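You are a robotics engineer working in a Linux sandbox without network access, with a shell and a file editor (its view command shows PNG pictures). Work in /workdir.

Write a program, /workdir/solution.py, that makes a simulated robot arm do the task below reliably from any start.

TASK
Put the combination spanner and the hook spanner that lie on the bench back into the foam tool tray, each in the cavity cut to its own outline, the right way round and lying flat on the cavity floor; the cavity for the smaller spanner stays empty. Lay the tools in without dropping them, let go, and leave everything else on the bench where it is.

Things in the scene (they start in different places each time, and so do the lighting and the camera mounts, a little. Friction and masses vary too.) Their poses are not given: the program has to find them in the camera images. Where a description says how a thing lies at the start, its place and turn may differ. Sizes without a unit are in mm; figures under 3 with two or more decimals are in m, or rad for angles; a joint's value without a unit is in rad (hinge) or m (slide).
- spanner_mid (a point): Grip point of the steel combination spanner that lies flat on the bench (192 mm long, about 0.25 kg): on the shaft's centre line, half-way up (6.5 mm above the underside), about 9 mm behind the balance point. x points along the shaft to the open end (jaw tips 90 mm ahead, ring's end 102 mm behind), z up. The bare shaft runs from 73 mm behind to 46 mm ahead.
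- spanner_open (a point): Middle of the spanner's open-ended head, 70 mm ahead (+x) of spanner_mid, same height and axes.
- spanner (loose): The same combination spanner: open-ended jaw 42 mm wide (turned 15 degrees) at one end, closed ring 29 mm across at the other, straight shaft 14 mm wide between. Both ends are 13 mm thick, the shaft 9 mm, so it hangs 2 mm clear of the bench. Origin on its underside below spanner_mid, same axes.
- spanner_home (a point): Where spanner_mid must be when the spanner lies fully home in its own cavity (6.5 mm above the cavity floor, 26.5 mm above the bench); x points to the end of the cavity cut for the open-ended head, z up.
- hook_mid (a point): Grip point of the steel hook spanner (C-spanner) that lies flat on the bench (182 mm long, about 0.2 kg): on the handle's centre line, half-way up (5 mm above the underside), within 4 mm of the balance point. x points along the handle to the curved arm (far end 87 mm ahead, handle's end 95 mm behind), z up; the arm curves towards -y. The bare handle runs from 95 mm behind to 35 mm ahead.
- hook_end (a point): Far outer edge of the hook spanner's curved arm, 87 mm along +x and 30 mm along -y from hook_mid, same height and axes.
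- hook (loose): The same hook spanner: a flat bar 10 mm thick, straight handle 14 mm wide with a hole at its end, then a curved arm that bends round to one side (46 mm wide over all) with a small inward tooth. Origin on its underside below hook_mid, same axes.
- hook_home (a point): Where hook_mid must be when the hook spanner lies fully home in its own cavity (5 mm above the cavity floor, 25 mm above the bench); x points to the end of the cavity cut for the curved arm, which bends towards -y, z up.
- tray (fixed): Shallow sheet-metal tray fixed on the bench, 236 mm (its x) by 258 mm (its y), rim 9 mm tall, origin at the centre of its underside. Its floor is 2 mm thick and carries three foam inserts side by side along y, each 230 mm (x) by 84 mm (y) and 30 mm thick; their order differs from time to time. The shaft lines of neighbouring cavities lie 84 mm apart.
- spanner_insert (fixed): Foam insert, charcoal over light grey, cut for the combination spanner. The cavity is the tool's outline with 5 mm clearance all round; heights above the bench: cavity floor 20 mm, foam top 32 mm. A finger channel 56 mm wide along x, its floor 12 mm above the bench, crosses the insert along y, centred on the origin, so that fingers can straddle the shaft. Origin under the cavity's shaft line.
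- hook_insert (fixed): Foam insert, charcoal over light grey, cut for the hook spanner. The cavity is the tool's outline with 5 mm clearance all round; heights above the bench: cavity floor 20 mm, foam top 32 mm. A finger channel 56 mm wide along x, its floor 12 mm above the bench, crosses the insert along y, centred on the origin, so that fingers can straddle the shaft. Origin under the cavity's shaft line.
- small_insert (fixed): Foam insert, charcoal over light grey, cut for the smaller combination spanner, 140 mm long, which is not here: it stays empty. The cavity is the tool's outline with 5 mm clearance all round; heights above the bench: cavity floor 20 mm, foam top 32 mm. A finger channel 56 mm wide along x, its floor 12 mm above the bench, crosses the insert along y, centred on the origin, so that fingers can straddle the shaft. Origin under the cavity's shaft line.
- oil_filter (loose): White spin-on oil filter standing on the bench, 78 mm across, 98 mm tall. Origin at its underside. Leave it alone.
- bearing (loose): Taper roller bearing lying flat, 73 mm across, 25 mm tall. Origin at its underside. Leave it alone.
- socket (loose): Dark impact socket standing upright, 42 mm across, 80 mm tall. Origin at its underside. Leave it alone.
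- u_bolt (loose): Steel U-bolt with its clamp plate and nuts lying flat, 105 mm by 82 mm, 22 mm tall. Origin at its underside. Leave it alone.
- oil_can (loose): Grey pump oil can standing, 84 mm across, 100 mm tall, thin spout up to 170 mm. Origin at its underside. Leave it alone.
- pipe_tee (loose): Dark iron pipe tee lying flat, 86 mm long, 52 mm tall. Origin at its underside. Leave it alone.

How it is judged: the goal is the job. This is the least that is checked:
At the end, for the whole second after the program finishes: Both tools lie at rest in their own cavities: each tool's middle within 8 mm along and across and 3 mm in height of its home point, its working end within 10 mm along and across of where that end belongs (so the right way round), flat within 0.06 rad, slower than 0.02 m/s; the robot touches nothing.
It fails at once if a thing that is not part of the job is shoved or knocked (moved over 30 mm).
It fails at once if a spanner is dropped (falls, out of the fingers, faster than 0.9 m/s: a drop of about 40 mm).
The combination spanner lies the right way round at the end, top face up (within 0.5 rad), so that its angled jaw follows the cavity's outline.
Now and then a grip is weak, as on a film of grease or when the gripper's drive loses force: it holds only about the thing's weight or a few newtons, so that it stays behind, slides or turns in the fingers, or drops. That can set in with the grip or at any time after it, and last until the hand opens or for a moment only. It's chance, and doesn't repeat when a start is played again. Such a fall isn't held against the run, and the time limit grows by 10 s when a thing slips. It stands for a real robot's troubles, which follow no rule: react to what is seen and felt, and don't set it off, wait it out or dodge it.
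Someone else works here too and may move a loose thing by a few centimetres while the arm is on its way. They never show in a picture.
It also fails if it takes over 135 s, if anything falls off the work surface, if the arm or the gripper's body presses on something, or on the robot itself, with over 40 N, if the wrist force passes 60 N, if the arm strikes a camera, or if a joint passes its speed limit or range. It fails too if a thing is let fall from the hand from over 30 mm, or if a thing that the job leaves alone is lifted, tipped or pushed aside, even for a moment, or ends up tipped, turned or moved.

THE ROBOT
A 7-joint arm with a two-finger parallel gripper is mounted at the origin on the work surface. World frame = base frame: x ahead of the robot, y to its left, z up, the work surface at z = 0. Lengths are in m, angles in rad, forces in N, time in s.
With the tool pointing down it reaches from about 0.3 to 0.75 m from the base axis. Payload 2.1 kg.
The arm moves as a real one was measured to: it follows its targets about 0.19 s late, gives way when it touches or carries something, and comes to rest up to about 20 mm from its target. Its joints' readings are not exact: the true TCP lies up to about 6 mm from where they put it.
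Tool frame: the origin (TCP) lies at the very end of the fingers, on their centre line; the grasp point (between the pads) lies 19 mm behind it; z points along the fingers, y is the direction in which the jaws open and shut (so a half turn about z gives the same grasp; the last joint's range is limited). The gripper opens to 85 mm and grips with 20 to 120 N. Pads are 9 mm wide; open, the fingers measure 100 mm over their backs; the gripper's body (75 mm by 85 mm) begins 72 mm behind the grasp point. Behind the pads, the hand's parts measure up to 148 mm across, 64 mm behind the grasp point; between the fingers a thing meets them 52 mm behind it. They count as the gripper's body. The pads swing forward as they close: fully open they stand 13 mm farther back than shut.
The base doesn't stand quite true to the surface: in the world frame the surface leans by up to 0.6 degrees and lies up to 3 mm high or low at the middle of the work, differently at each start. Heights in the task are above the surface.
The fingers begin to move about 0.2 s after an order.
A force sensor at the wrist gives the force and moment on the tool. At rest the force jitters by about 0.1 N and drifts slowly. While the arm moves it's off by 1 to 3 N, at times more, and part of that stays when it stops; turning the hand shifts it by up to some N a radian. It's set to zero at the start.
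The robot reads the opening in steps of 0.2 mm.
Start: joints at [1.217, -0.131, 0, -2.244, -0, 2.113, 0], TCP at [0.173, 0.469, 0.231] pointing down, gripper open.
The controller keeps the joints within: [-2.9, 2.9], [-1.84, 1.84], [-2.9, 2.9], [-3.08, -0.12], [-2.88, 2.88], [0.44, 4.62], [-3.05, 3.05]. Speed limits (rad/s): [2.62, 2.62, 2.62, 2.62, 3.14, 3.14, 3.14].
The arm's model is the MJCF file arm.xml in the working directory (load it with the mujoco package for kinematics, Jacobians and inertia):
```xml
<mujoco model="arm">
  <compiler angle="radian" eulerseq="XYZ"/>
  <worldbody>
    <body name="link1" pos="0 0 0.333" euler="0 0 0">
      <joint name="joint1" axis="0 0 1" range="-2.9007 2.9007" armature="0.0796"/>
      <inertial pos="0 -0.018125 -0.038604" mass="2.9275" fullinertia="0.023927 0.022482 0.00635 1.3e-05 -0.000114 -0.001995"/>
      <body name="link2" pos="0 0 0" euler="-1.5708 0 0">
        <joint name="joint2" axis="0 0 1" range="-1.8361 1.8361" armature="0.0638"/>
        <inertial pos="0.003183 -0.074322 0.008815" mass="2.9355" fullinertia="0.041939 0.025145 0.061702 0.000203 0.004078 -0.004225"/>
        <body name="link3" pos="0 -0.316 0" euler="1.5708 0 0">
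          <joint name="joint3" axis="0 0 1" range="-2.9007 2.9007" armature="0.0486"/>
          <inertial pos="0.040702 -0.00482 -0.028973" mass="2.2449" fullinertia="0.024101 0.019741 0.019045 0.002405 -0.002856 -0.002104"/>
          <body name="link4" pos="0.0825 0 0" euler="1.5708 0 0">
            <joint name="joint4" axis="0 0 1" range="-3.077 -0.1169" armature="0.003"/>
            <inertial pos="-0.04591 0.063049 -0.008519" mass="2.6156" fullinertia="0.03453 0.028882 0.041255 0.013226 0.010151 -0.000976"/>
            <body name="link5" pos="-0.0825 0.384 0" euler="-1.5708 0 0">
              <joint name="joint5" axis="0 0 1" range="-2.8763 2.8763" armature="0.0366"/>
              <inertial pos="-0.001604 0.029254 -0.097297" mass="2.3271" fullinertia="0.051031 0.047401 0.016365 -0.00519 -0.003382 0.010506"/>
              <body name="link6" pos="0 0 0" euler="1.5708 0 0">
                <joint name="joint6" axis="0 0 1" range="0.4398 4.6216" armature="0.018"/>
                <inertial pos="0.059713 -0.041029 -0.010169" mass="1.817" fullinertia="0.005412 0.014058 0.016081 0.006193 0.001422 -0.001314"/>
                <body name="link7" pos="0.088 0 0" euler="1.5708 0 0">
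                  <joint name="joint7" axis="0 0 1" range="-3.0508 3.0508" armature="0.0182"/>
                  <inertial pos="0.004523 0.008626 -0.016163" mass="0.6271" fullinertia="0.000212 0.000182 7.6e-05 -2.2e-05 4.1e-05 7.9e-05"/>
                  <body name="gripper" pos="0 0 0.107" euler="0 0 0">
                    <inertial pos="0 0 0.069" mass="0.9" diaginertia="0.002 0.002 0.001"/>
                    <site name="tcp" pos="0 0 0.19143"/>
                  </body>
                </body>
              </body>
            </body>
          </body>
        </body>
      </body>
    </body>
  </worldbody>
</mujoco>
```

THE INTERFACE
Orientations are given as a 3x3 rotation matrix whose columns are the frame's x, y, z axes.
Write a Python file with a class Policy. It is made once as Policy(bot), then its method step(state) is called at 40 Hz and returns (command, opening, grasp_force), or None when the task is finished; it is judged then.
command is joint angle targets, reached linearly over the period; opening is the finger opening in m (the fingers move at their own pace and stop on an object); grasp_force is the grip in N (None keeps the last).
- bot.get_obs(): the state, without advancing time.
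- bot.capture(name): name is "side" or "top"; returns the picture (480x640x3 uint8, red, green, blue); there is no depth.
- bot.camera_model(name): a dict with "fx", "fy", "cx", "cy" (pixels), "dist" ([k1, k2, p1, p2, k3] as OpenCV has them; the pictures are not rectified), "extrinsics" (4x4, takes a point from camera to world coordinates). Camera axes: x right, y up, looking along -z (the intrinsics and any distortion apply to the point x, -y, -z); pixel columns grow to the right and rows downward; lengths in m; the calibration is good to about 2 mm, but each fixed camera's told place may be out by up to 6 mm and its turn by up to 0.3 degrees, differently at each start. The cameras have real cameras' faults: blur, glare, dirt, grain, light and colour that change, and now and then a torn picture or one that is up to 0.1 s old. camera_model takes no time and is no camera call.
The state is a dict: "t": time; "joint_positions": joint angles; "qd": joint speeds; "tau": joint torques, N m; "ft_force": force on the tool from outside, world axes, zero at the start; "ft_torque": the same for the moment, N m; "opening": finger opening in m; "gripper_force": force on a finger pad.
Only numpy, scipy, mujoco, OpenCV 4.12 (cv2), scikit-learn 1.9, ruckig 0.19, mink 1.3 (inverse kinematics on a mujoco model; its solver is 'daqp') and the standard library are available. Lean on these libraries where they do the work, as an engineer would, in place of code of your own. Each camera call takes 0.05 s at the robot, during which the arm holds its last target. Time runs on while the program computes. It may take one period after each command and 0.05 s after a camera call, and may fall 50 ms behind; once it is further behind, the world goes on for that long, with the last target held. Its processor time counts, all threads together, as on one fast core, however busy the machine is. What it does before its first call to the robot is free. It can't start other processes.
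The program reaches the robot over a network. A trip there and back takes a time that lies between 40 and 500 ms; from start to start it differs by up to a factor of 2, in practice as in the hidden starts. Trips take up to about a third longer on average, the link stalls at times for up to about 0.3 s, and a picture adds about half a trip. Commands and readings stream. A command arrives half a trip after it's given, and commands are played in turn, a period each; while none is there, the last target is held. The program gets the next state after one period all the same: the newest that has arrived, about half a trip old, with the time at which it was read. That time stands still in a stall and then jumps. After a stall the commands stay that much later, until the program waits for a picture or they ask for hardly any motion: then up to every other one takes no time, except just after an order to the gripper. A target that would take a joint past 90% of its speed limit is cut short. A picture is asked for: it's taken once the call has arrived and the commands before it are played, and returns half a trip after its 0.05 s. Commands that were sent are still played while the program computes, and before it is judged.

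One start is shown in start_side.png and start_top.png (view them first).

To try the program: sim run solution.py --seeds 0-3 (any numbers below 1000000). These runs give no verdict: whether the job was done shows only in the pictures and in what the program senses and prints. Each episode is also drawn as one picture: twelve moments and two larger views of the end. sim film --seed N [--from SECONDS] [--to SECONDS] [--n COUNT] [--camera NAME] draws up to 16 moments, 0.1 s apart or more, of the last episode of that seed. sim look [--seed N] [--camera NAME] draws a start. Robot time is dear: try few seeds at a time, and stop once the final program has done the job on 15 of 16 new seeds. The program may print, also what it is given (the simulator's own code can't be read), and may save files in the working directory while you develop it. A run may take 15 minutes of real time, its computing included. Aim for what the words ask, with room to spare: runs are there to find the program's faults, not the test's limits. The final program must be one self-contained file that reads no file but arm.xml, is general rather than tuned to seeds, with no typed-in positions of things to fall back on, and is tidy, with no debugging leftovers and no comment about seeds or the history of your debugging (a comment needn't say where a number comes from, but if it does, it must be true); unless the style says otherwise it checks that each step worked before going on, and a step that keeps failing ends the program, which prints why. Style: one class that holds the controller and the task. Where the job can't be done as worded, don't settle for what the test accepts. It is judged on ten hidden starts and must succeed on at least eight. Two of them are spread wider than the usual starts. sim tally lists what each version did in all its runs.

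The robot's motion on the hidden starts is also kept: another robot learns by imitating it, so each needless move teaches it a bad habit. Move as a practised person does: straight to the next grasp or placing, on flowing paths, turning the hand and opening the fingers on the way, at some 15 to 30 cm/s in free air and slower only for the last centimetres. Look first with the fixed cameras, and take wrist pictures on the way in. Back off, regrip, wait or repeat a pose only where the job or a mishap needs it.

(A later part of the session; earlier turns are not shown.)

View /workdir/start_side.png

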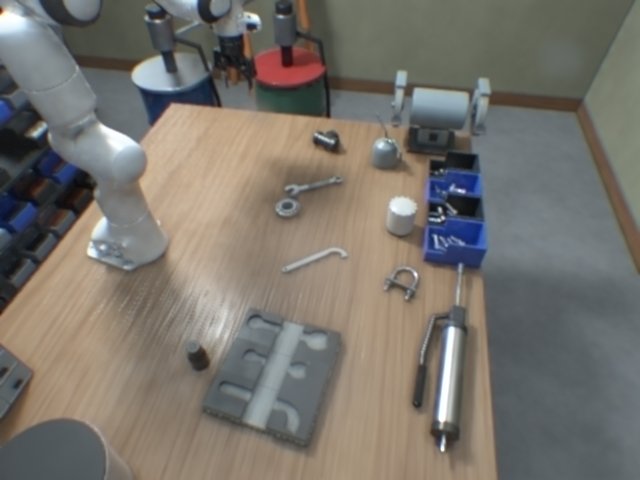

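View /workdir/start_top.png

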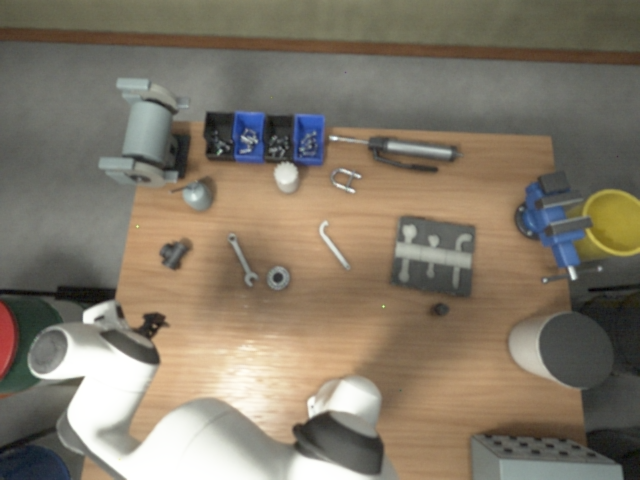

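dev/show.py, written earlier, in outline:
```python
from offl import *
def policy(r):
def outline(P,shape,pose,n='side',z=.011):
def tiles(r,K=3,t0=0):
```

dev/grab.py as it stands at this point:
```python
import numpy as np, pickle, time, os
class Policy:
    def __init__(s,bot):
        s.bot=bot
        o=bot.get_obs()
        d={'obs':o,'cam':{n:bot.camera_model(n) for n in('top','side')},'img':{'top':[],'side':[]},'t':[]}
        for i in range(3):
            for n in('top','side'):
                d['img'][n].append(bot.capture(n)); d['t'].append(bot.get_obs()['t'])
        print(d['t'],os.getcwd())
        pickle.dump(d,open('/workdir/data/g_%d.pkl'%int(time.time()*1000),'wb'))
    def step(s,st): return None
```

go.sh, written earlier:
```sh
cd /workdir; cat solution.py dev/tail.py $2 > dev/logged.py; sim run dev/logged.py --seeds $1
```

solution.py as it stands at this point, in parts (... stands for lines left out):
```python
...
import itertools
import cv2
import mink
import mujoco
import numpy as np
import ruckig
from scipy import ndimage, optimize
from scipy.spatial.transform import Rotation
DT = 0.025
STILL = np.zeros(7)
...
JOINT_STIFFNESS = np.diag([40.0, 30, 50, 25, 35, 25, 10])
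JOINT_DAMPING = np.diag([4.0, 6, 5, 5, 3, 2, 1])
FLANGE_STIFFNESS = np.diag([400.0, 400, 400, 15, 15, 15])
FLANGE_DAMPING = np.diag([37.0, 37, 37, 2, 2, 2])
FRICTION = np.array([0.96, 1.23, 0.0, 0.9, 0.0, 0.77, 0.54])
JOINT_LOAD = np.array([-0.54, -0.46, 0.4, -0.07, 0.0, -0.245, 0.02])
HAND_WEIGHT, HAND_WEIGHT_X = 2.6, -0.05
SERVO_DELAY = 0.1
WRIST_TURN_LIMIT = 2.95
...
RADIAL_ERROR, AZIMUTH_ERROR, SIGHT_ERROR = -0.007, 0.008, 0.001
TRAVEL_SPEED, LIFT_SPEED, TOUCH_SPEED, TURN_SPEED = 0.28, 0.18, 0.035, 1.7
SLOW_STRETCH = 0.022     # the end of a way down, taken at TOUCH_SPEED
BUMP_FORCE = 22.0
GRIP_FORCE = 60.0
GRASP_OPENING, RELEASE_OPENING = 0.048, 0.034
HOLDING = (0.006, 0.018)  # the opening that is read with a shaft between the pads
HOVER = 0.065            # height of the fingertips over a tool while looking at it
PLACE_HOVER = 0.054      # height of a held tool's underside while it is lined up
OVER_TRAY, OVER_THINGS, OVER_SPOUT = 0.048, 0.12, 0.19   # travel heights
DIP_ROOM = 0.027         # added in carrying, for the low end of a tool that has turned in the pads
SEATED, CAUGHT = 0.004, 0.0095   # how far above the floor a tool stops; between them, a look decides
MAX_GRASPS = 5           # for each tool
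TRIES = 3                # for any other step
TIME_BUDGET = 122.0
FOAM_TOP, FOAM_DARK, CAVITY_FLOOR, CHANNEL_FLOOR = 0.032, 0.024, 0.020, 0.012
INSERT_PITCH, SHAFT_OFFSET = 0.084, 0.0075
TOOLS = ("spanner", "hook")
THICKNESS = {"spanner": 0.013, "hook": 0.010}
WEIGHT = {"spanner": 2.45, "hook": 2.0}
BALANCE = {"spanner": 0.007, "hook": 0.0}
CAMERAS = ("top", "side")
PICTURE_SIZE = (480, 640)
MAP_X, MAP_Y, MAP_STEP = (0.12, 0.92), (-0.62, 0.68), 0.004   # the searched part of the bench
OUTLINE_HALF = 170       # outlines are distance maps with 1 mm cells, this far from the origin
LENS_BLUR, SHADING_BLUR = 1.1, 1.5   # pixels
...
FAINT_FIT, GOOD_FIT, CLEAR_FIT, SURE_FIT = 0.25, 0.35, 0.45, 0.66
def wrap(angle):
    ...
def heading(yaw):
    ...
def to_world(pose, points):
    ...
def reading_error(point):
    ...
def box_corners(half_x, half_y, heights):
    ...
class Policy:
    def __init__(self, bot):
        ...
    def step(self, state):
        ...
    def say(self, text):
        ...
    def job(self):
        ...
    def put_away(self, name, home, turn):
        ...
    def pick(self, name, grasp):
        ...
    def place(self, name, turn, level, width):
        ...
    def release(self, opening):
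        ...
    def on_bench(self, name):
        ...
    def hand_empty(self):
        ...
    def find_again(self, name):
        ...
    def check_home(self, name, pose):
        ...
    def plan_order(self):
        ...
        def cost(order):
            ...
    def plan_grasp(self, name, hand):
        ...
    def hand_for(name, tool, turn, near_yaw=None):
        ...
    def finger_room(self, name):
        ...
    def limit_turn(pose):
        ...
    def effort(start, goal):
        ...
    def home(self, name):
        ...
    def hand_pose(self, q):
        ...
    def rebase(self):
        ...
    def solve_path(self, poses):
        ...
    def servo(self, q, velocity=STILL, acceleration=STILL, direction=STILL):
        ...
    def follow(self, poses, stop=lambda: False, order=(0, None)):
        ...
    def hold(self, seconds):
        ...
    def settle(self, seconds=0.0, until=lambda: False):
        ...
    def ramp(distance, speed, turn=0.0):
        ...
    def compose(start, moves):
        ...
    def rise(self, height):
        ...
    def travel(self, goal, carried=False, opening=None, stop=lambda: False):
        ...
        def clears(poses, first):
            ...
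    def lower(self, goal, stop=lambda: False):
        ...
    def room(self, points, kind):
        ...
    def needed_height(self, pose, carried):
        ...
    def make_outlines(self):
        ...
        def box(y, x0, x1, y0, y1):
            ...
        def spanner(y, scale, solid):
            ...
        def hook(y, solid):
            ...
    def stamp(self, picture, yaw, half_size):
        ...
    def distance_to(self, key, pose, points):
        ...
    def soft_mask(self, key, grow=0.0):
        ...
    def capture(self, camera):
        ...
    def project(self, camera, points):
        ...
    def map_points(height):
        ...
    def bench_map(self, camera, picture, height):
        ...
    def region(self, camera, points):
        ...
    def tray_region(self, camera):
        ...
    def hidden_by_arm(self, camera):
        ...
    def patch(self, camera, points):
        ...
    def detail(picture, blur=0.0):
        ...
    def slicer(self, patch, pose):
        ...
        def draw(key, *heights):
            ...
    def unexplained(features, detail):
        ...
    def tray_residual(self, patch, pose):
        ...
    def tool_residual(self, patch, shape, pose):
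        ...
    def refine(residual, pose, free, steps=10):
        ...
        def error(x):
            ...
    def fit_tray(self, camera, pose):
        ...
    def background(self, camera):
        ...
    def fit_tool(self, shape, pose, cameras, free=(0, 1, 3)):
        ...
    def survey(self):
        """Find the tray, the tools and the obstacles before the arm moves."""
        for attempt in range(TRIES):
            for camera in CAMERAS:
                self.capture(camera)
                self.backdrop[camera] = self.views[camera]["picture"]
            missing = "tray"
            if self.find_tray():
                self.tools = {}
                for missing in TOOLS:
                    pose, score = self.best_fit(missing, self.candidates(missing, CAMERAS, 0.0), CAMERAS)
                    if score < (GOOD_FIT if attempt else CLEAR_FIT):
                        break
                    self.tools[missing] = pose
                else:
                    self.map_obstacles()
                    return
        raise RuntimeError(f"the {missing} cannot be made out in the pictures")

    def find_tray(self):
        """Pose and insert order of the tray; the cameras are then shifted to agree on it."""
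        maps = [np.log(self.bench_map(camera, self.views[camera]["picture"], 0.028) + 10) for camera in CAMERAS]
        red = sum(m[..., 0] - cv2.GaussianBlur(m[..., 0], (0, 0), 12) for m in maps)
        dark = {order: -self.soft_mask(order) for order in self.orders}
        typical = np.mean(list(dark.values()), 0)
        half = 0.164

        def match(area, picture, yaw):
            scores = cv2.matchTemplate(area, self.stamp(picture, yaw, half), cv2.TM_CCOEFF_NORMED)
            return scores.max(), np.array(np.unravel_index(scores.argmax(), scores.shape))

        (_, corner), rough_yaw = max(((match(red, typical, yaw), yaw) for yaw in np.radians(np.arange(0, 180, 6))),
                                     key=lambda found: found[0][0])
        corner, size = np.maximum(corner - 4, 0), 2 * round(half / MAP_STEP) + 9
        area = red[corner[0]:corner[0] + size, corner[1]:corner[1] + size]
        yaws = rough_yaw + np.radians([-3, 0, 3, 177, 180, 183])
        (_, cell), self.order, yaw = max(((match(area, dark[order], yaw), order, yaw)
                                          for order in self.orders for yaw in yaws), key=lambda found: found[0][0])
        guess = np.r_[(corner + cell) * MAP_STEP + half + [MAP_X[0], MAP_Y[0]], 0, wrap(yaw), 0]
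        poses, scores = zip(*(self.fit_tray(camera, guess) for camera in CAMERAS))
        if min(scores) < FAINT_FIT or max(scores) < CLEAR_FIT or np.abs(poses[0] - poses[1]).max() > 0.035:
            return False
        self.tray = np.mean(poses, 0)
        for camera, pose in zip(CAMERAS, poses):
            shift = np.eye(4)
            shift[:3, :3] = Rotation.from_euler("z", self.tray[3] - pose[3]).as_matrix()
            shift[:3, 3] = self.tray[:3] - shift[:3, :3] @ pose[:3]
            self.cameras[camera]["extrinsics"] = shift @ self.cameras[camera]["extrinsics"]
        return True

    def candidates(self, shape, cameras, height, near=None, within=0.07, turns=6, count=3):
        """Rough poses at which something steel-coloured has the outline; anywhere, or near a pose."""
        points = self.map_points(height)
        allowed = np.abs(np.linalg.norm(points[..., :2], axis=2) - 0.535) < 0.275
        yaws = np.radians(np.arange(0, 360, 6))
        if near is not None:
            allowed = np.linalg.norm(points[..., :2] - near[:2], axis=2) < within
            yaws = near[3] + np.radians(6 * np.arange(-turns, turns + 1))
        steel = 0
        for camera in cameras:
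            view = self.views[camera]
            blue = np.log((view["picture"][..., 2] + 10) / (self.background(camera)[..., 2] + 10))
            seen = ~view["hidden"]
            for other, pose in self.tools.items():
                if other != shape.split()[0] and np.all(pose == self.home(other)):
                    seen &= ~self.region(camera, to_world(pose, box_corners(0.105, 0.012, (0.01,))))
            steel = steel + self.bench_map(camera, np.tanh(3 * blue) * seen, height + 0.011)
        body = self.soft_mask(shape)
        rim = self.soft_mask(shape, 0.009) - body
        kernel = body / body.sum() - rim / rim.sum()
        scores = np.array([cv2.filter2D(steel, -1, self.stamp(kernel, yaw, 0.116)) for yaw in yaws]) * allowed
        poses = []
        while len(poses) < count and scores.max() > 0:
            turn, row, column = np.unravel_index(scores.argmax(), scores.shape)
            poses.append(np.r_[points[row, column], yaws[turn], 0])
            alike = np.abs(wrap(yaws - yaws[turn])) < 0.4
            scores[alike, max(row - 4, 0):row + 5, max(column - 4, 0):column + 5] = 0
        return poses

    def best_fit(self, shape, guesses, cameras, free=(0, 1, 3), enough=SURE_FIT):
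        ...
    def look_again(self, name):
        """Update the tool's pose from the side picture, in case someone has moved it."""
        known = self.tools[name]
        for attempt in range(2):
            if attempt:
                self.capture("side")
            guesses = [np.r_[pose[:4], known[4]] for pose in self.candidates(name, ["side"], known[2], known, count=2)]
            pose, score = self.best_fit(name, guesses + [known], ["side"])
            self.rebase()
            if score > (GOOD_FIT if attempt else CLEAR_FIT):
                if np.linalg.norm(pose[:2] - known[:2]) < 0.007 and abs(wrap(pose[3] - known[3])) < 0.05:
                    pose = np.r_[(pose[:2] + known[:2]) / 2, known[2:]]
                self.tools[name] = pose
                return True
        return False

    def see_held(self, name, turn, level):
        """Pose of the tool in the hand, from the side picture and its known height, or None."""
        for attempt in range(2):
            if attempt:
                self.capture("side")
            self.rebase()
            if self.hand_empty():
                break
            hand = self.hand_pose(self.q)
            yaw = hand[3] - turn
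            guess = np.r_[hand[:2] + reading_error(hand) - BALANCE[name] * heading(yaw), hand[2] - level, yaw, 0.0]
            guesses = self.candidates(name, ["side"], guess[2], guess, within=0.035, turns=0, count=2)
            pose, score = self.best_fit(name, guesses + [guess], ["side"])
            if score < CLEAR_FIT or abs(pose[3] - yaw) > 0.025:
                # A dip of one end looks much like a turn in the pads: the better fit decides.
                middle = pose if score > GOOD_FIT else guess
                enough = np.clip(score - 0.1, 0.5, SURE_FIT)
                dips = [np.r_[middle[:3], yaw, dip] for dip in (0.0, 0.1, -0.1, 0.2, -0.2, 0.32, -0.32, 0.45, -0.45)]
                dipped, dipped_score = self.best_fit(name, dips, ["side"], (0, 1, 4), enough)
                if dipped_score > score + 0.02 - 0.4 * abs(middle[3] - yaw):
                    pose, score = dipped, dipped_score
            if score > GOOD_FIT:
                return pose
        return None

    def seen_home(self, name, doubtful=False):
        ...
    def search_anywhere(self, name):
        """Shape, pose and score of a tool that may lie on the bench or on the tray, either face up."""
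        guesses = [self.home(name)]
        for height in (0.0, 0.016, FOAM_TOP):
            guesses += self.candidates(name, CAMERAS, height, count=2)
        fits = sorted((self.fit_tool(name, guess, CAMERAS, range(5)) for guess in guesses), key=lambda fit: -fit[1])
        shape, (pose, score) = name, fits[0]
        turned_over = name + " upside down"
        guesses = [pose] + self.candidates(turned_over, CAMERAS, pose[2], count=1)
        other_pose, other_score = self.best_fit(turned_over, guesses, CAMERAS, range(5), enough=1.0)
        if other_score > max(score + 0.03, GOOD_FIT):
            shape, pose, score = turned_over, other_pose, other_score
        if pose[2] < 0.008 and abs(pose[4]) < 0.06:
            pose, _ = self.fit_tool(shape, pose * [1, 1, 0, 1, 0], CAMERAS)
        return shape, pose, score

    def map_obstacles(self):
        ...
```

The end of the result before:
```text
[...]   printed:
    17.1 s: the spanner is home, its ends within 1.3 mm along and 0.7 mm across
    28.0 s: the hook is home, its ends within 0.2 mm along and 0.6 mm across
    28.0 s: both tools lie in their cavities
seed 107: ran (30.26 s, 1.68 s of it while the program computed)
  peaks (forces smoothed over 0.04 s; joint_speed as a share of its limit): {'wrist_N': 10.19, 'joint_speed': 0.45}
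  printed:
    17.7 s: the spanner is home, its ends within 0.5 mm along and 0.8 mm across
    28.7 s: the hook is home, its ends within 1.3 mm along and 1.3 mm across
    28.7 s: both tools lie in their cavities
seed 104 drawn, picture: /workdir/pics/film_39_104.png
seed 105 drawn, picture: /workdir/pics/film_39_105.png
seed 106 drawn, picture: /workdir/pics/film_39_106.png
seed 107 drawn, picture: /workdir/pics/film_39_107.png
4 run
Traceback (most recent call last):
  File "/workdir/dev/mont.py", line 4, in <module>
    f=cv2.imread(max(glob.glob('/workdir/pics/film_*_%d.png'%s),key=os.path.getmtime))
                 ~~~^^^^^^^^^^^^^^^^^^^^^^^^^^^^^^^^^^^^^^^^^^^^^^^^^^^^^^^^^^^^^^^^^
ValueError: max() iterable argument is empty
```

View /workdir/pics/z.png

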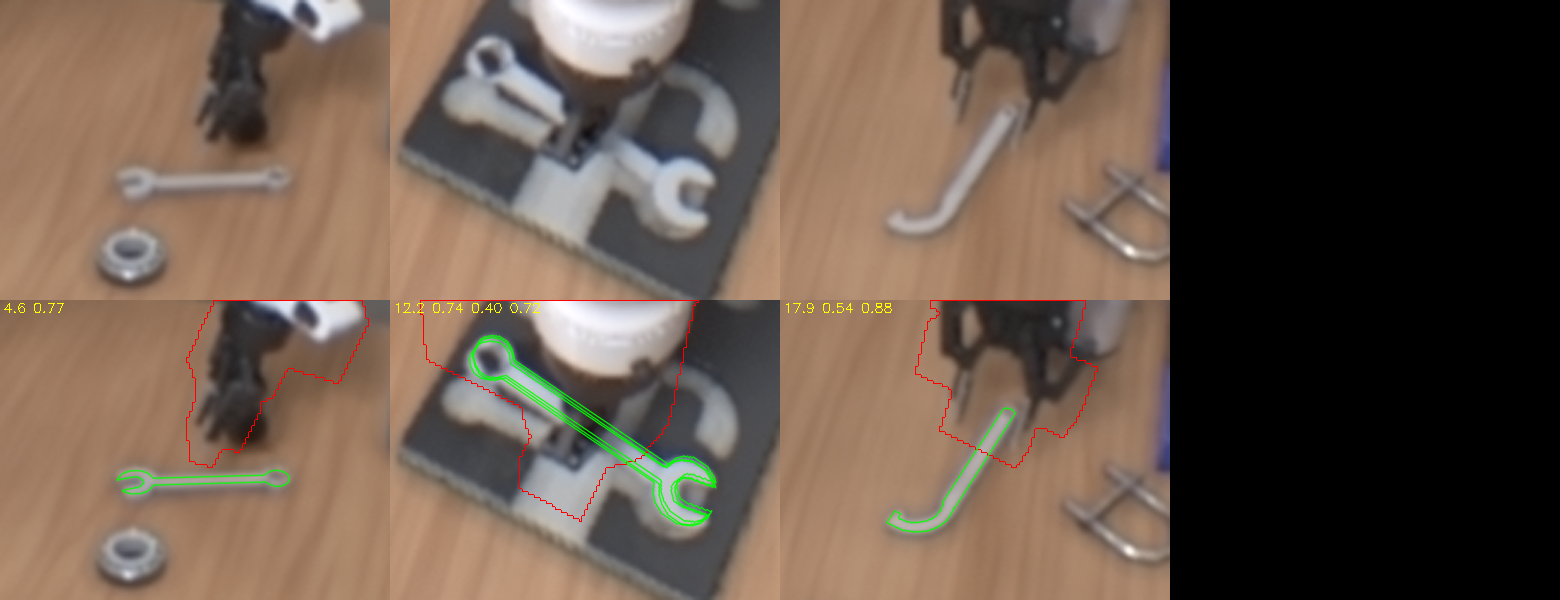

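```bash
cd /workdir; sh dev/go.sh 102-102; cd dev; cat > s102.py <<'E'
from show import *
r=pickle.load(open(sorted(glob.glob('data/r_*.pkl'))[-1],'rb'))
for f in r['fits']: print(f[0],f[1],f[2],f[3][0],round(f[3][1],2))
save('z',np.vstack([np.hstack([r['pics'][0][1],r['pics'][1][1]]),np.hstack([ortho(r['pics'][i][1],r['cam2'][n],.55,.15,.01,.64,.56,.001,-np.pi/2)[:,:640] for i,n in enumerate(('top','side'))])]))
E
python s102.py
```

View /workdir/pics/z.png

```text
seed 102: ran (6.57 s, 2.51 s of it while the program computed)
  peaks (forces smoothed over 0.04 s; joint_speed as a share of its limit): {'wrist_N': 0.03, 'joint_speed': 0.0}
  printed:
    4.3 s: stopped, because the spanner cannot be made out in the pictures
    /workdir/data/r_1799224999344.pkl
1 run
1 spanner [0.624 0.14  0.    1.257 0.   ] [0.624 0.142 0.    1.291 0.   ] 0.32
1 spanner [0.616 0.116 0.    4.398 0.   ] [0.617 0.118 0.    4.426 0.   ] 0.32
1 spanner [0.632 0.164 0.    1.257 0.   ] [0.629 0.162 0.    1.302 0.   ] 0.28
3 spanner [0.624 0.14  0.    1.257 0.   ] [0.624 0.142 0.    1.287 0.   ] 0.31
3 spanner [0.616 0.116 0.    4.398 0.   ] [0.617 0.118 0.    4.428 0.   ] 0.32
3 spanner [0.616 0.12  0.    1.361 0.   ] [0.618 0.123 0.    1.321 0.   ] 0.24
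5 spanner [0.624 0.14  0.    1.257 0.   ] [0.624 0.142 0.    1.29  0.   ] 0.3
5 spanner [0.616 0.116 0.    4.398 0.   ] [0.617 0.118 0.    4.427 0.   ] 0.31
5 spanner [0.632 0.164 0.    1.257 0.   ] [0.629 0.162 0.    1.3   0.   ] 0.27
```

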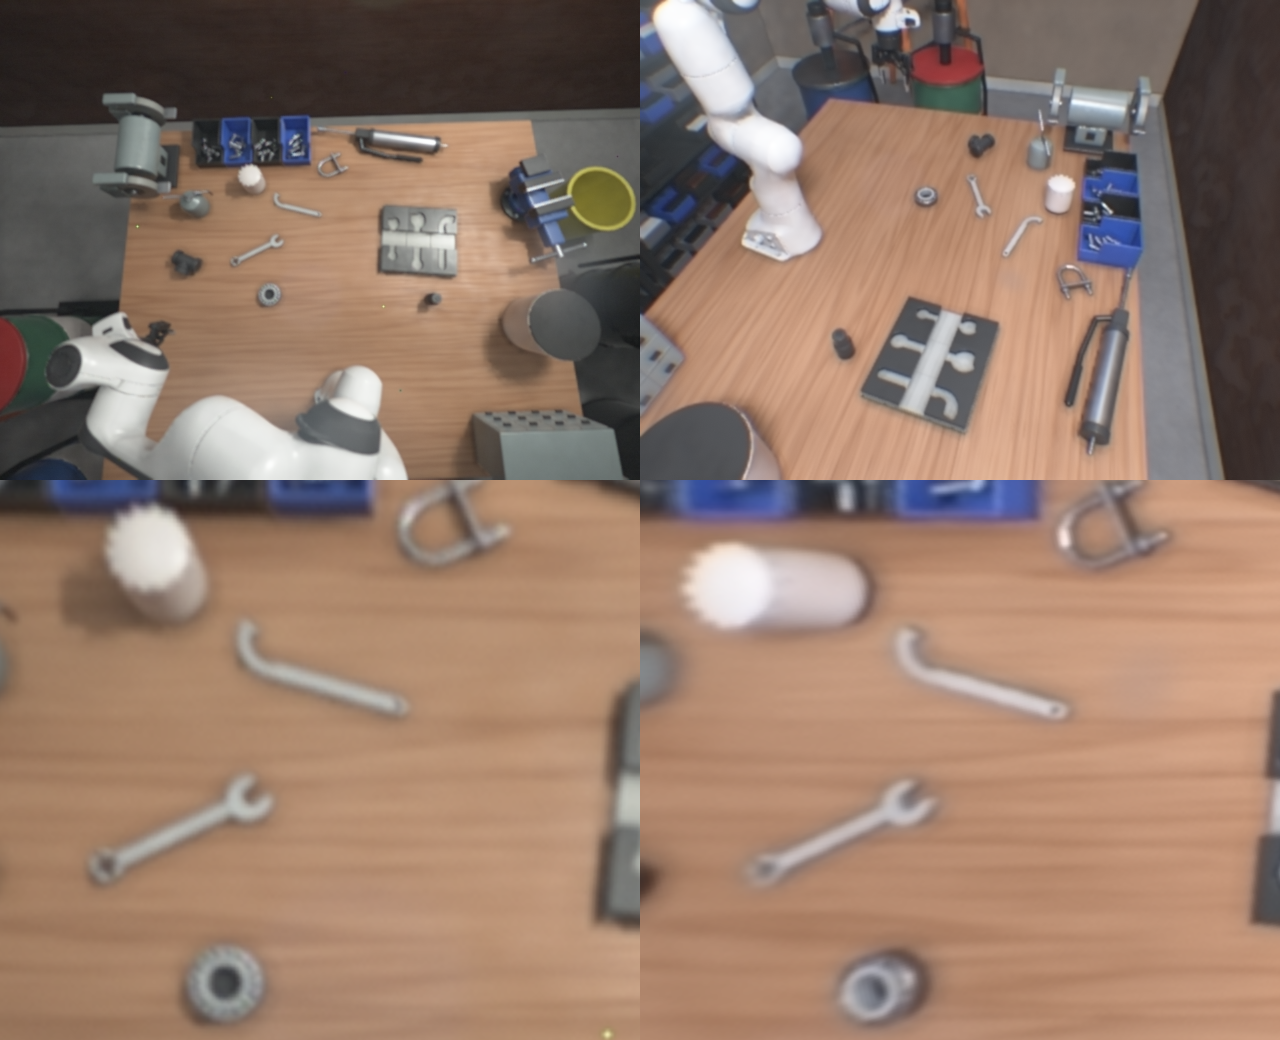

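```bash
cd /workdir/dev; cat > s102b.py <<'E'
from show import *
r=pickle.load(open(glob.glob('data/r_*999344.pkl')[0],'rb'))
print(r['cam'],r['cam2'],r['tray'],r['order'])
d={'obs':r['pics'][0][2],'cam':r['cam'],'img':{n:[p[1] for p in r['pics'] if p[0]==n] for n in('top','side')}}
P=solution.Policy(Bot(d)); ft=P.fit_tray
def f(c,p):
    x=ft(c,p); print(c,p,x); return x
P.fit_tray=f
try: P.survey()
except Exception as e: print(e)
for c in('top','side'):
    for n in solution.TOOLS: print(c,n,P.best_fit(n,P.candidates(n,[c],0.),[c]))
save('z',np.vstack([np.hstack([ortho(r['pics'][i][1],r[k][n],.52,-.1,.032,.7,.45,.001,-np.pi/2) for i,n in enumerate(('top','side'))]) for k in('cam','cam2')]))
E
python s102b.py
```

View /workdir/pics/z.png

```text
{'top': {'fx': 348.29333333333335, 'fy': 348.29333333333335, 'cx': 329.14000000000004, 'cy': 239.02666666666667, 'dist': array([0., 0., 0., 0., 0.]), 'extrinsics': array([[-0.028,  0.974, -0.224,  0.238],
       [-1.   , -0.03 , -0.008,  0.026],
       [-0.014,  0.223,  0.975,  1.197],
       [ 0.   ,  0.   ,  0.   ,  1.   ]])}, 'side': {'fx': 426.4266666666666, 'fy': 426.4266666666666, 'cx': 319.5, 'cy': 239.5, 'dist': array([-0.05,  0.06,  0.  ,  0.  ,  0.  ]), 'extrinsics': array([[ 0.972, -0.163,  0.167,  0.666],
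       [ 0.233,  0.72 , -0.654, -0.705],
       [-0.013,  0.675,  0.738,  0.89 ],
       [ 0.   ,  0.   ,  0.   ,  1.   ]])}} {'top': {'fx': 348.29333333333335, 'fy': 348.29333333333335, 'cx': 329.14000000000004, 'cy': 239.02666666666667, 'dist': array([0., 0., 0., 0., 0.]), 'extrinsics': array([[-0.029,  0.974, -0.224,  0.238],
       [-0.999, -0.031, -0.007,  0.027],
       [-0.014,  0.223,  0.975,  1.197],
       [ 0.   ,  0.   ,  0.   ,  1.   ]])}, 'side': {'fx': 426.4266666666666, 'fy': 426.4266666666666, 'cx': 319.5, 'cy': 239.5, 'dist': array([-0.05,  0.06,  0.  ,  0.  ,  0.  ]), 'extrinsics': array([[ 0.972, -0.164,  0.168,  0.666],
       [ 0.234,  0.72 , -0.654, -0.705],
       [-0.013,  0.675,  0.738,  0.89 ],
       [ 0.   ,  0.   ,  0.   ,  1.   ]])}} [ 0.495 -0.29   0.    -0.1    0.   ] ('hook', 'spanner', 'small')
top [ 0.492 -0.288  0.    -0.105  0.   ] (array([ 0.495, -0.291,  0.   , -0.098,  0.   ]), np.float64(0.2857900493121023))
side [ 0.492 -0.288  0.    -0.105  0.   ] (array([ 0.495, -0.289,  0.   , -0.101,  0.   ]), np.float64(0.8328429496950857))
top [ 0.492 -0.292  0.    -0.105  0.   ] (array([ 0.495, -0.29 ,  0.   , -0.1  ,  0.   ]), np.float64(0.29015986535046356))
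side [ 0.492 -0.292  0.    -0.105  0.   ] (array([ 0.495, -0.29 ,  0.   , -0.1  ,  0.   ]), np.float64(0.8328298355563587))
top [ 0.492 -0.292  0.    -0.105  0.   ] (array([ 0.495, -0.29 ,  0.   , -0.1  ,  0.   ]), np.float64(0.2888693520775687))
side [ 0.492 -0.292  0.    -0.105  0.   ] (array([ 0.495, -0.29 ,  0.   , -0.1  ,  0.   ]), np.float64(0.8332034266273948))
the spanner cannot be made out in the pictures
top spanner (array([0.481, 0.283, 0.   , 5.156, 0.   ]), np.float64(0.8633545475670042))
top hook (array([0.628, 0.154, 0.   , 1.29 , 0.   ]), np.float64(0.8968053602030662))
side spanner (array([0.478, 0.264, 0.   , 5.159, 0.   ]), np.float64(0.8410731781398605))
side hook (array([0.623, 0.135, 0.   , 1.297, 0.   ]), np.float64(0.7311962789434402))
```

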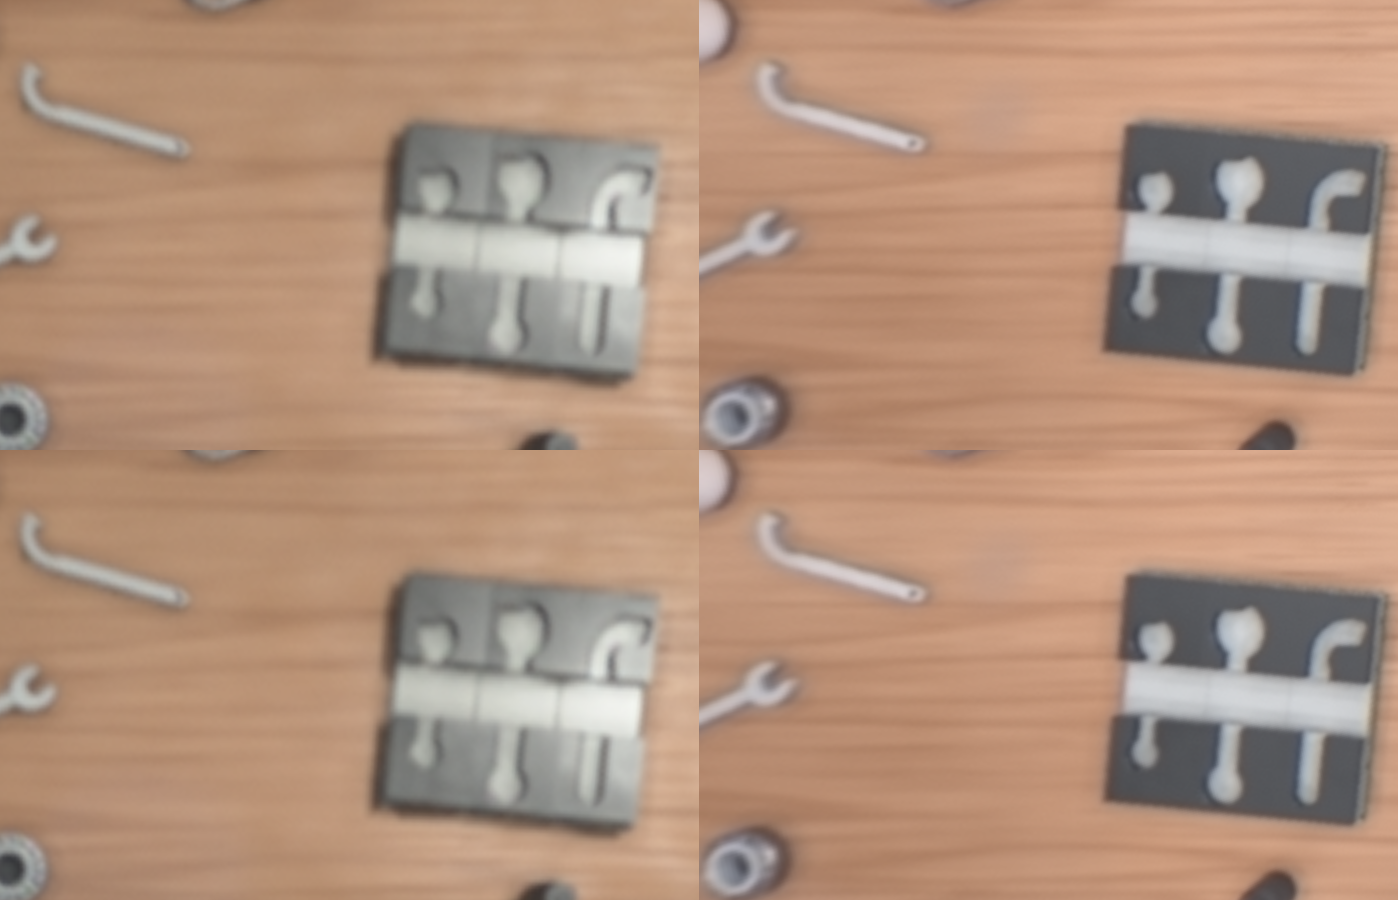

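```bash
cd /workdir; sed -i 's/range(3)/range(1)/' dev/grab.py; sim run dev/grab.py --seeds 200-223 | grep -c ran
python - <<'E'
s=open('solution.py').read()
def cut(a,b,new):
    global s
    i=s.index(a); j=s.index(b,i) if b else len(s); s=s[:i]+new+s[j:]
def rep(a,b):
    global s
    assert s.count(a)==1,(a,s.count(a)); s=s.replace(a,b)
cut('    def find_tray','        if min(scores) < FAINT','''    def find_tray(self):
        """Pose and insert order of the tray; the cameras are then shifted to agree on it."""
        half, slack = 0.164, 10
        maps = []
        for camera in CAMERAS:
            colour = np.log(self.bench_map(camera, self.views[camera]["picture"], 0.028) + 10)
            light, warmth = colour[..., 1], colour[..., 0] - colour[..., 2]
            maps.append([light - cv2.GaussianBlur(light, (0, 0), 6), warmth])
        maps = np.array(maps)

        def match(layers, foam, yaw):
            """Best score and place for dark foam on a colourless tray."""
            dark, colourless = -self.stamp(foam, yaw, half), -self.stamp(pan, yaw, half)
            templates = (dark - cv2.GaussianBlur(dark, (0, 0), 6), colourless)
            scores = sum(cv2.matchTemplate(np.ascontiguousarray(layer), template, cv2.TM_CCOEFF_NORMED)
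                         for layer, template in zip(layers, templates))
            return scores.max(), np.array(np.unravel_index(scores.argmax(), scores.shape))

        pan, foams = self.soft_mask("foam"), {order: self.soft_mask(order) for order in self.orders}
        both, typical = maps.sum(0), np.mean(list(foams.values()), 0)
        (_, corner), rough_yaw = max(((match(both, typical, yaw), yaw) for yaw in np.radians(np.arange(0, 180, 6))),
                                     key=lambda found: found[0][0])
        corner, size = np.maximum(corner - slack, 0), 2 * (round(half / MAP_STEP) + slack) + 1
        areas = maps[..., corner[0]:corner[0] + size, corner[1]:corner[1] + size]
        options = (([match(area, foams[order], yaw) for area in areas], order, yaw) for order in self.orders
                   for yaw in rough_yaw + np.radians([-3, 0, 3, 177, 180, 183]))
        matches, self.order, yaw = max(options, key=lambda option: sum(score for score, _ in option[0]))
        guesses = [np.r_[(corner + cell) * MAP_STEP + half + [MAP_X[0], MAP_Y[0]], 0, wrap(yaw), 0]
                   for _, cell in matches]
        poses, scores = zip(*map(self.fit_tray, CAMERAS, guesses))
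''')
rep('np.abs(poses[0] - poses[1]).max() > 0.035','np.abs(poses[0] - poses[1]).max() > 0.04')
rep('''self.best_fit(missing, self.candidates(missing, CAMERAS, 0.0), CAMERAS)''','self.find_on_bench(missing)')
rep('''    def candidates(self''','''    def find_on_bench(self, name):
        """Pose and score of a tool. Each camera is fitted on its own, as their mounts err differently."""
        best = (None, 0.0)
        for guess in self.candidates(name, CAMERAS, 0.0, count=6):
            poses, scores = zip(*(self.fit_tool(name, guess, [camera]) for camera in CAMERAS))
            pose = np.mean(poses, 0) if min(scores) > max(scores) - 0.25 else poses[np.argmax(scores)]
            best = max(best, (pose, np.mean(scores)), key=lambda fit: fit[1])
            if best[1] > SURE_FIT:
                break
        return best

    def candidates(self''')
rep('turns=6, count=3):','turns=6, count=2):')
rep('''        if near is not None:
''','''        apart = 10 if near is None else 4
        if near is not None:
''')
rep('scores[alike, max(row - 4, 0):row + 5, max(column - 4, 0):column + 5] = 0','scores[alike, max(row - apart, 0):row + apart + 1, max(column - apart, 0):column + apart + 1] = 0')
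s=s.replace(', known, count=2)',', known)').replace('turns=0, count=2)','turns=0)').replace('height, count=2)','height)')
open('solution.py','w').write(s)
E
cat > dev/perc.py <<'E'
from show import *
D=load()
for f in sorted(glob.glob('data/r_*.pkl')):
    r=pickle.load(open(f,'rb'))
    if not any(np.allclose(d['cam']['top']['extrinsics'],r['cam']['top']['extrinsics']) for d in D): D.append({'obs':r['pics'][0][2],'cam':r['cam'],'img':{n:[r['pics'][i][1]] for i,n in enumerate(('top','side'))}})
out=[]
for i,d in enumerate(D):
    P=solution.Policy(Bot(d)); ft=P.fit_tray; fo=P.fit_tool; T=[];F=[]
    P.fit_tray=lambda *a:(T.append(ft(*a)),T[-1])[1]; P.fit_tool=lambda *a:(F.append((a[0],)+fo(*a)),F[-1][1:])[1]
    t=time.process_time()
    try: P.survey()
    except RuntimeError as e: print(i,e); continue
    print(i,'cpu %.1f'%(time.process_time()-t),'tray',P.tray[[0,1,3]],np.round((T[0][0]-T[1][0])[[0,1,3]]*1e3),np.round([x[1] for x in T],2),*[(a[0][0],round(float(a[2]),2),round(float(b[2]),2),int(1e3*np.linalg.norm((a[1]-b[1])[:2]))) for a,b in zip(F[::2],F[1::2])])
    im=P.bench_map('top',P.views['top']['picture'],0.01).copy(); im*=110/im.mean(); im[P.clearance['any']==0]=(255,255,0); im[P.clearance['tall']==0]=(255,0,0)
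    for n in solution.TOOLS:
        for p in(P.tools[n],P.home(n)):
            a,b=[tuple(((solution.to_world(p,[u,0,0])[:2]-[.12,-.62])/.004)[::-1].round().astype(int)) for u in(0,.09)]; cv2.line(im,a,b,(0,255,0) if n=='hook' else(0,0,255))
    out.append(im[::-1,::-1][15:-25,10:-20])
out+=[out[0]*0]*(-len(out)%5); save('z',np.vstack([np.hstack(out[i:i+5]) for i in range(0,len(out),5)]))
E
cd dev; OMP_NUM_THREADS=1 OPENBLAS_NUM_THREADS=1 python perc.py
```

View /workdir/pics/z.png

```text
24
0 cpu 1.3 tray [ 0.496 -0.125  0.222] [-9. 21.  2.] [0.79 0.38] ('s', 0.75, 0.72, 6) ('h', 0.82, 0.68, 6)
1 cpu 1.6 tray [ 0.607 -0.16  -0.245] [ 6.  1. -2.] [0.81 0.65] ('s', 0.84, 0.81, 2) ('h', 0.87, 0.84, 2)
2 cpu 1.7 tray [ 0.572 -0.23  -0.205] [-1. -0. -8.] [0.52 0.69] ('s', 0.76, 0.81, 1) ('h', 0.77, 0.86, 0)
3 cpu 1.6 tray [ 0.457 -0.157  0.041] [-5.  1. -4.] [0.71 0.6 ] ('s', 0.8, 0.74, 3) ('h', 0.88, 0.9, 5)
4 cpu 1.4 tray [ 0.567 -0.152 -0.212] [-2.  1. -2.] [0.72 0.63] ('s', 0.81, 0.73, 2) ('h', 0.85, 0.59, 2)
5 cpu 1.8 tray [ 0.618 -0.249 -0.109] [-9. 10. -6.] [0.82 0.26] ('s', 0.39, 0.21, 5) ('s', 0.4, 0.22, 0) ('s', 0.85, 0.66, 11) ('h', 0.91, 0.57, 9)
6 cpu 1.5 tray [ 0.5   -0.267 -0.06 ] [-2. -6.  6.] [0.46 0.67] ('s', 0.7, 0.82, 1) ('h', 0.67, 0.81, 1)
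7 cpu 1.4 tray [ 0.51  -0.258  0.14 ] [ 3.  5. -3.] [0.7  0.65] ('s', 0.86, 0.83, 3) ('h', 0.9, 0.85, 2)
8 cpu 1.5 tray [ 0.55  -0.209  0.141] [  7.   8. -11.] [0.5  0.29] ('s', 0.63, 0.74, 4) ('h', 0.6, 0.89, 3)
9 cpu 1.6 tray [ 0.612 -0.257 -0.136] [ 2. -2. -6.] [0.7 0.6] ('s', 0.85, 0.79, 2) ('h', 0.77, 0.7, 2)
10 cpu 1.4 tray [ 0.493 -0.247  0.043] [-7.  2. -9.] [0.8  0.73] ('s', 0.88, 0.84, 3) ('h', 0.72, 0.62, 8)
11 cpu 1.7 tray [ 0.537 -0.274 -0.168] [0. 4. 8.] [0.66 0.61] ('s', 0.79, 0.75, 0) ('h', 0.87, 0.86, 0)
12 the tray cannot be made out in the pictures
13 cpu 1.3 tray [ 0.606 -0.304 -0.161] [ -4. -13.  -1.] [0.8  0.69] ('s', 0.88, 0.81, 1) ('h', 0.89, 0.79, 3)
14 cpu 1.7 tray [ 0.522 -0.308 -0.141] [ 2. -3.  1.] [0.58 0.59] ('s', 0.78, 0.78, 4) ('h', 0.39, 0.28, 5) ('h', 0.67, 0.74, 6)
15 cpu 1.6 tray [ 0.543 -0.308  0.234] [-3.  5.  1.] [0.77 0.54] ('s', 0.49, 0.47, 4) ('s', 0.82, 0.59, 3) ('h', 0.9, 0.84, 2)
16 cpu 1.7 tray [ 0.553 -0.25  -0.156] [-1.  3. -3.] [0.7 0.6] ('s', 0.86, 0.74, 1) ('h', 0.85, 0.8, 0)
17 cpu 1.5 tray [ 0.634 -0.234  0.041] [-11.  -2.   2.] [0.46 0.35] ('s', 0.81, 0.7, 10) ('h', 0.85, 0.78, 9)
18 cpu 1.5 tray [ 0.556 -0.259  0.024] [-9.  2. -2.] [0.71 0.67] ('s', 0.85, 0.78, 2) ('h', 0.86, 0.87, 8)
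19 cpu 1.6 tray [ 0.457 -0.299 -0.248] [ -2. -10.   5.] [0.71 0.47] ('s', 0.76, 0.79, 2) ('h', 0.84, 0.82, 4)
20 cpu 1.3 tray [ 0.532 -0.19  -0.075] [  4. -14.   0.] [0.68 0.75] ('s', 0.79, 0.73, 4) ('h', 0.82, 0.84, 0)
21 cpu 1.6 tray [ 0.584 -0.216  0.068] [-6. -3.  0.] [0.55 0.69] ('s', 0.6, 0.73, 4) ('h', 0.32, 0.31, 8) ('h', 0.27, 0.26, 3) ('h', 0.71, 0.89, 7)
22 cpu 1.5 tray [ 0.473 -0.327  0.142] [-3. -0. -0.] [0.76 0.49] ('s', 0.82, 0.78, 4) ('h', 0.82, 0.79, 3)
23 cpu 1.5 tray [ 0.483 -0.135 -0.051] [2. 8. 5.] [0.73 0.67] ('s', 0.84, 0.79, 0) ('h', 0.88, 0.85, 1)
24 cpu 1.6 tray [ 0.421 -0.299  0.203] [-6. -8. -7.] [0.75 0.68] ('s', 0.82, 0.76, 8) ('h', 0.84, 0.79, 5)
25 cpu 1.7 tray [ 0.486 -0.329  0.176] [-5. -3. -6.] [0.75 0.54] ('s', 0.84, 0.82, 6) ('h', 0.87, 0.9, 3)
26 the tray cannot be made out in the pictures
27 cpu 1.6 tray [ 0.589 -0.177 -0.097] [ 5. 11.  1.] [0.79 0.77] ('s', 0.83, 0.41, 5) ('s', 0.42, 0.53, 0) ('s', 0.4, 0.45, 0) ('s', 0.47, 0.1, 5) ('s', 0.21, 0.3, 0) ('s', 0.29, 0.51, 0) ('h', 0.88, 0.9, 1)
28 cpu 1.6 tray [ 0.529 -0.334  0.066] [  6. -11.   8.] [0.77 0.55] ('s', 0.86, 0.72, 3) ('h', 0.86, 0.58, 2)
29 cpu 1.4 tray [ 0.632 -0.143  0.243] [-8. 10.  2.] [0.81 0.75] ('s', 0.88, 0.85, 1) ('h', 0.88, 0.88, 1)
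30 cpu 1.6 tray [ 0.581 -0.309  0.207] [ 1. 16. -3.] [0.73 0.81] ('s', 0.86, 0.82, 4) ('h', 0.85, 0.84, 3)
31 the tray cannot be made out in the pictures
32 cpu 1.6 tray [ 0.622 -0.109  0.183] [-1.  5.  5.] [0.65 0.7 ] ('s', 0.79, 0.8, 3) ('h', 0.81, 0.82, 3)
33 the tray cannot be made out in the pictures
34 cpu 1.7 tray [ 0.464 -0.34  -0.231] [-6.  2. -1.] [0.67 0.6 ] ('s', 0.83, 0.75, 1) ('h', 0.85, 0.88, 3)
35 the tray cannot be made out in the pictures
36 cpu 1.4 tray [ 0.622 -0.296 -0.158] [  4.   0. -11.] [0.76 0.77] ('s', 0.78, 0.78, 2) ('h', 0.82, 0.84, 0)
37 cpu 1.5 tray [ 0.64  -0.258 -0.179] [-1. -6. -1.] [0.79 0.67] ('s', 0.82, 0.8, 9) ('h', 0.84, 0.89, 7)
38 cpu 1.6 tray [ 0.6   -0.241 -0.007] [-9. 12. 12.] [0.39 0.72] ('s', 0.4, 0.3, 2) ('s', 0.84, 0.71, 12) ('h', 0.87, 0.71, 12)
39 cpu 1.5 tray [ 0.474 -0.168 -0.229] [-1.  6. -1.] [0.72 0.86] ('s', 0.83, 0.82, 3) ('h', 0.84, 0.8, 1)
40 cpu 1.7 tray [ 0.47  -0.246 -0.151] [-4. -0. -3.] [0.61 0.78] ('s', 0.75, 0.83, 0) ('h', 0.8, 0.88, 0)
41 cpu 1.7 tray [ 0.52  -0.341 -0.064] [-6. 11. -6.] [0.81 0.45] ('s', 0.84, 0.81, 4) ('h', 0.91, 0.82, 2)
42 cpu 1.5 tray [ 0.608 -0.294 -0.219] [-0. 11. -6.] [0.79 0.81] ('s', 0.87, 0.8, 6) ('h', 0.9, 0.88, 2)
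43 cpu 1.6 tray [ 0.477 -0.26   0.076] [ 2. -2. -7.] [0.69 0.57] ('s', 0.81, 0.81, 5) ('h', 0.87, 0.8, 7)
44 cpu 1.7 tray [ 0.494 -0.277 -0.098] [-1. 24.  6.] [0.46 0.83] ('s', 0.86, 0.84, 9) ('h', 0.38, 0.41, 17) ('h', 0.4, 0.36, 18) ('h', 0.9, 0.79, 10)
```

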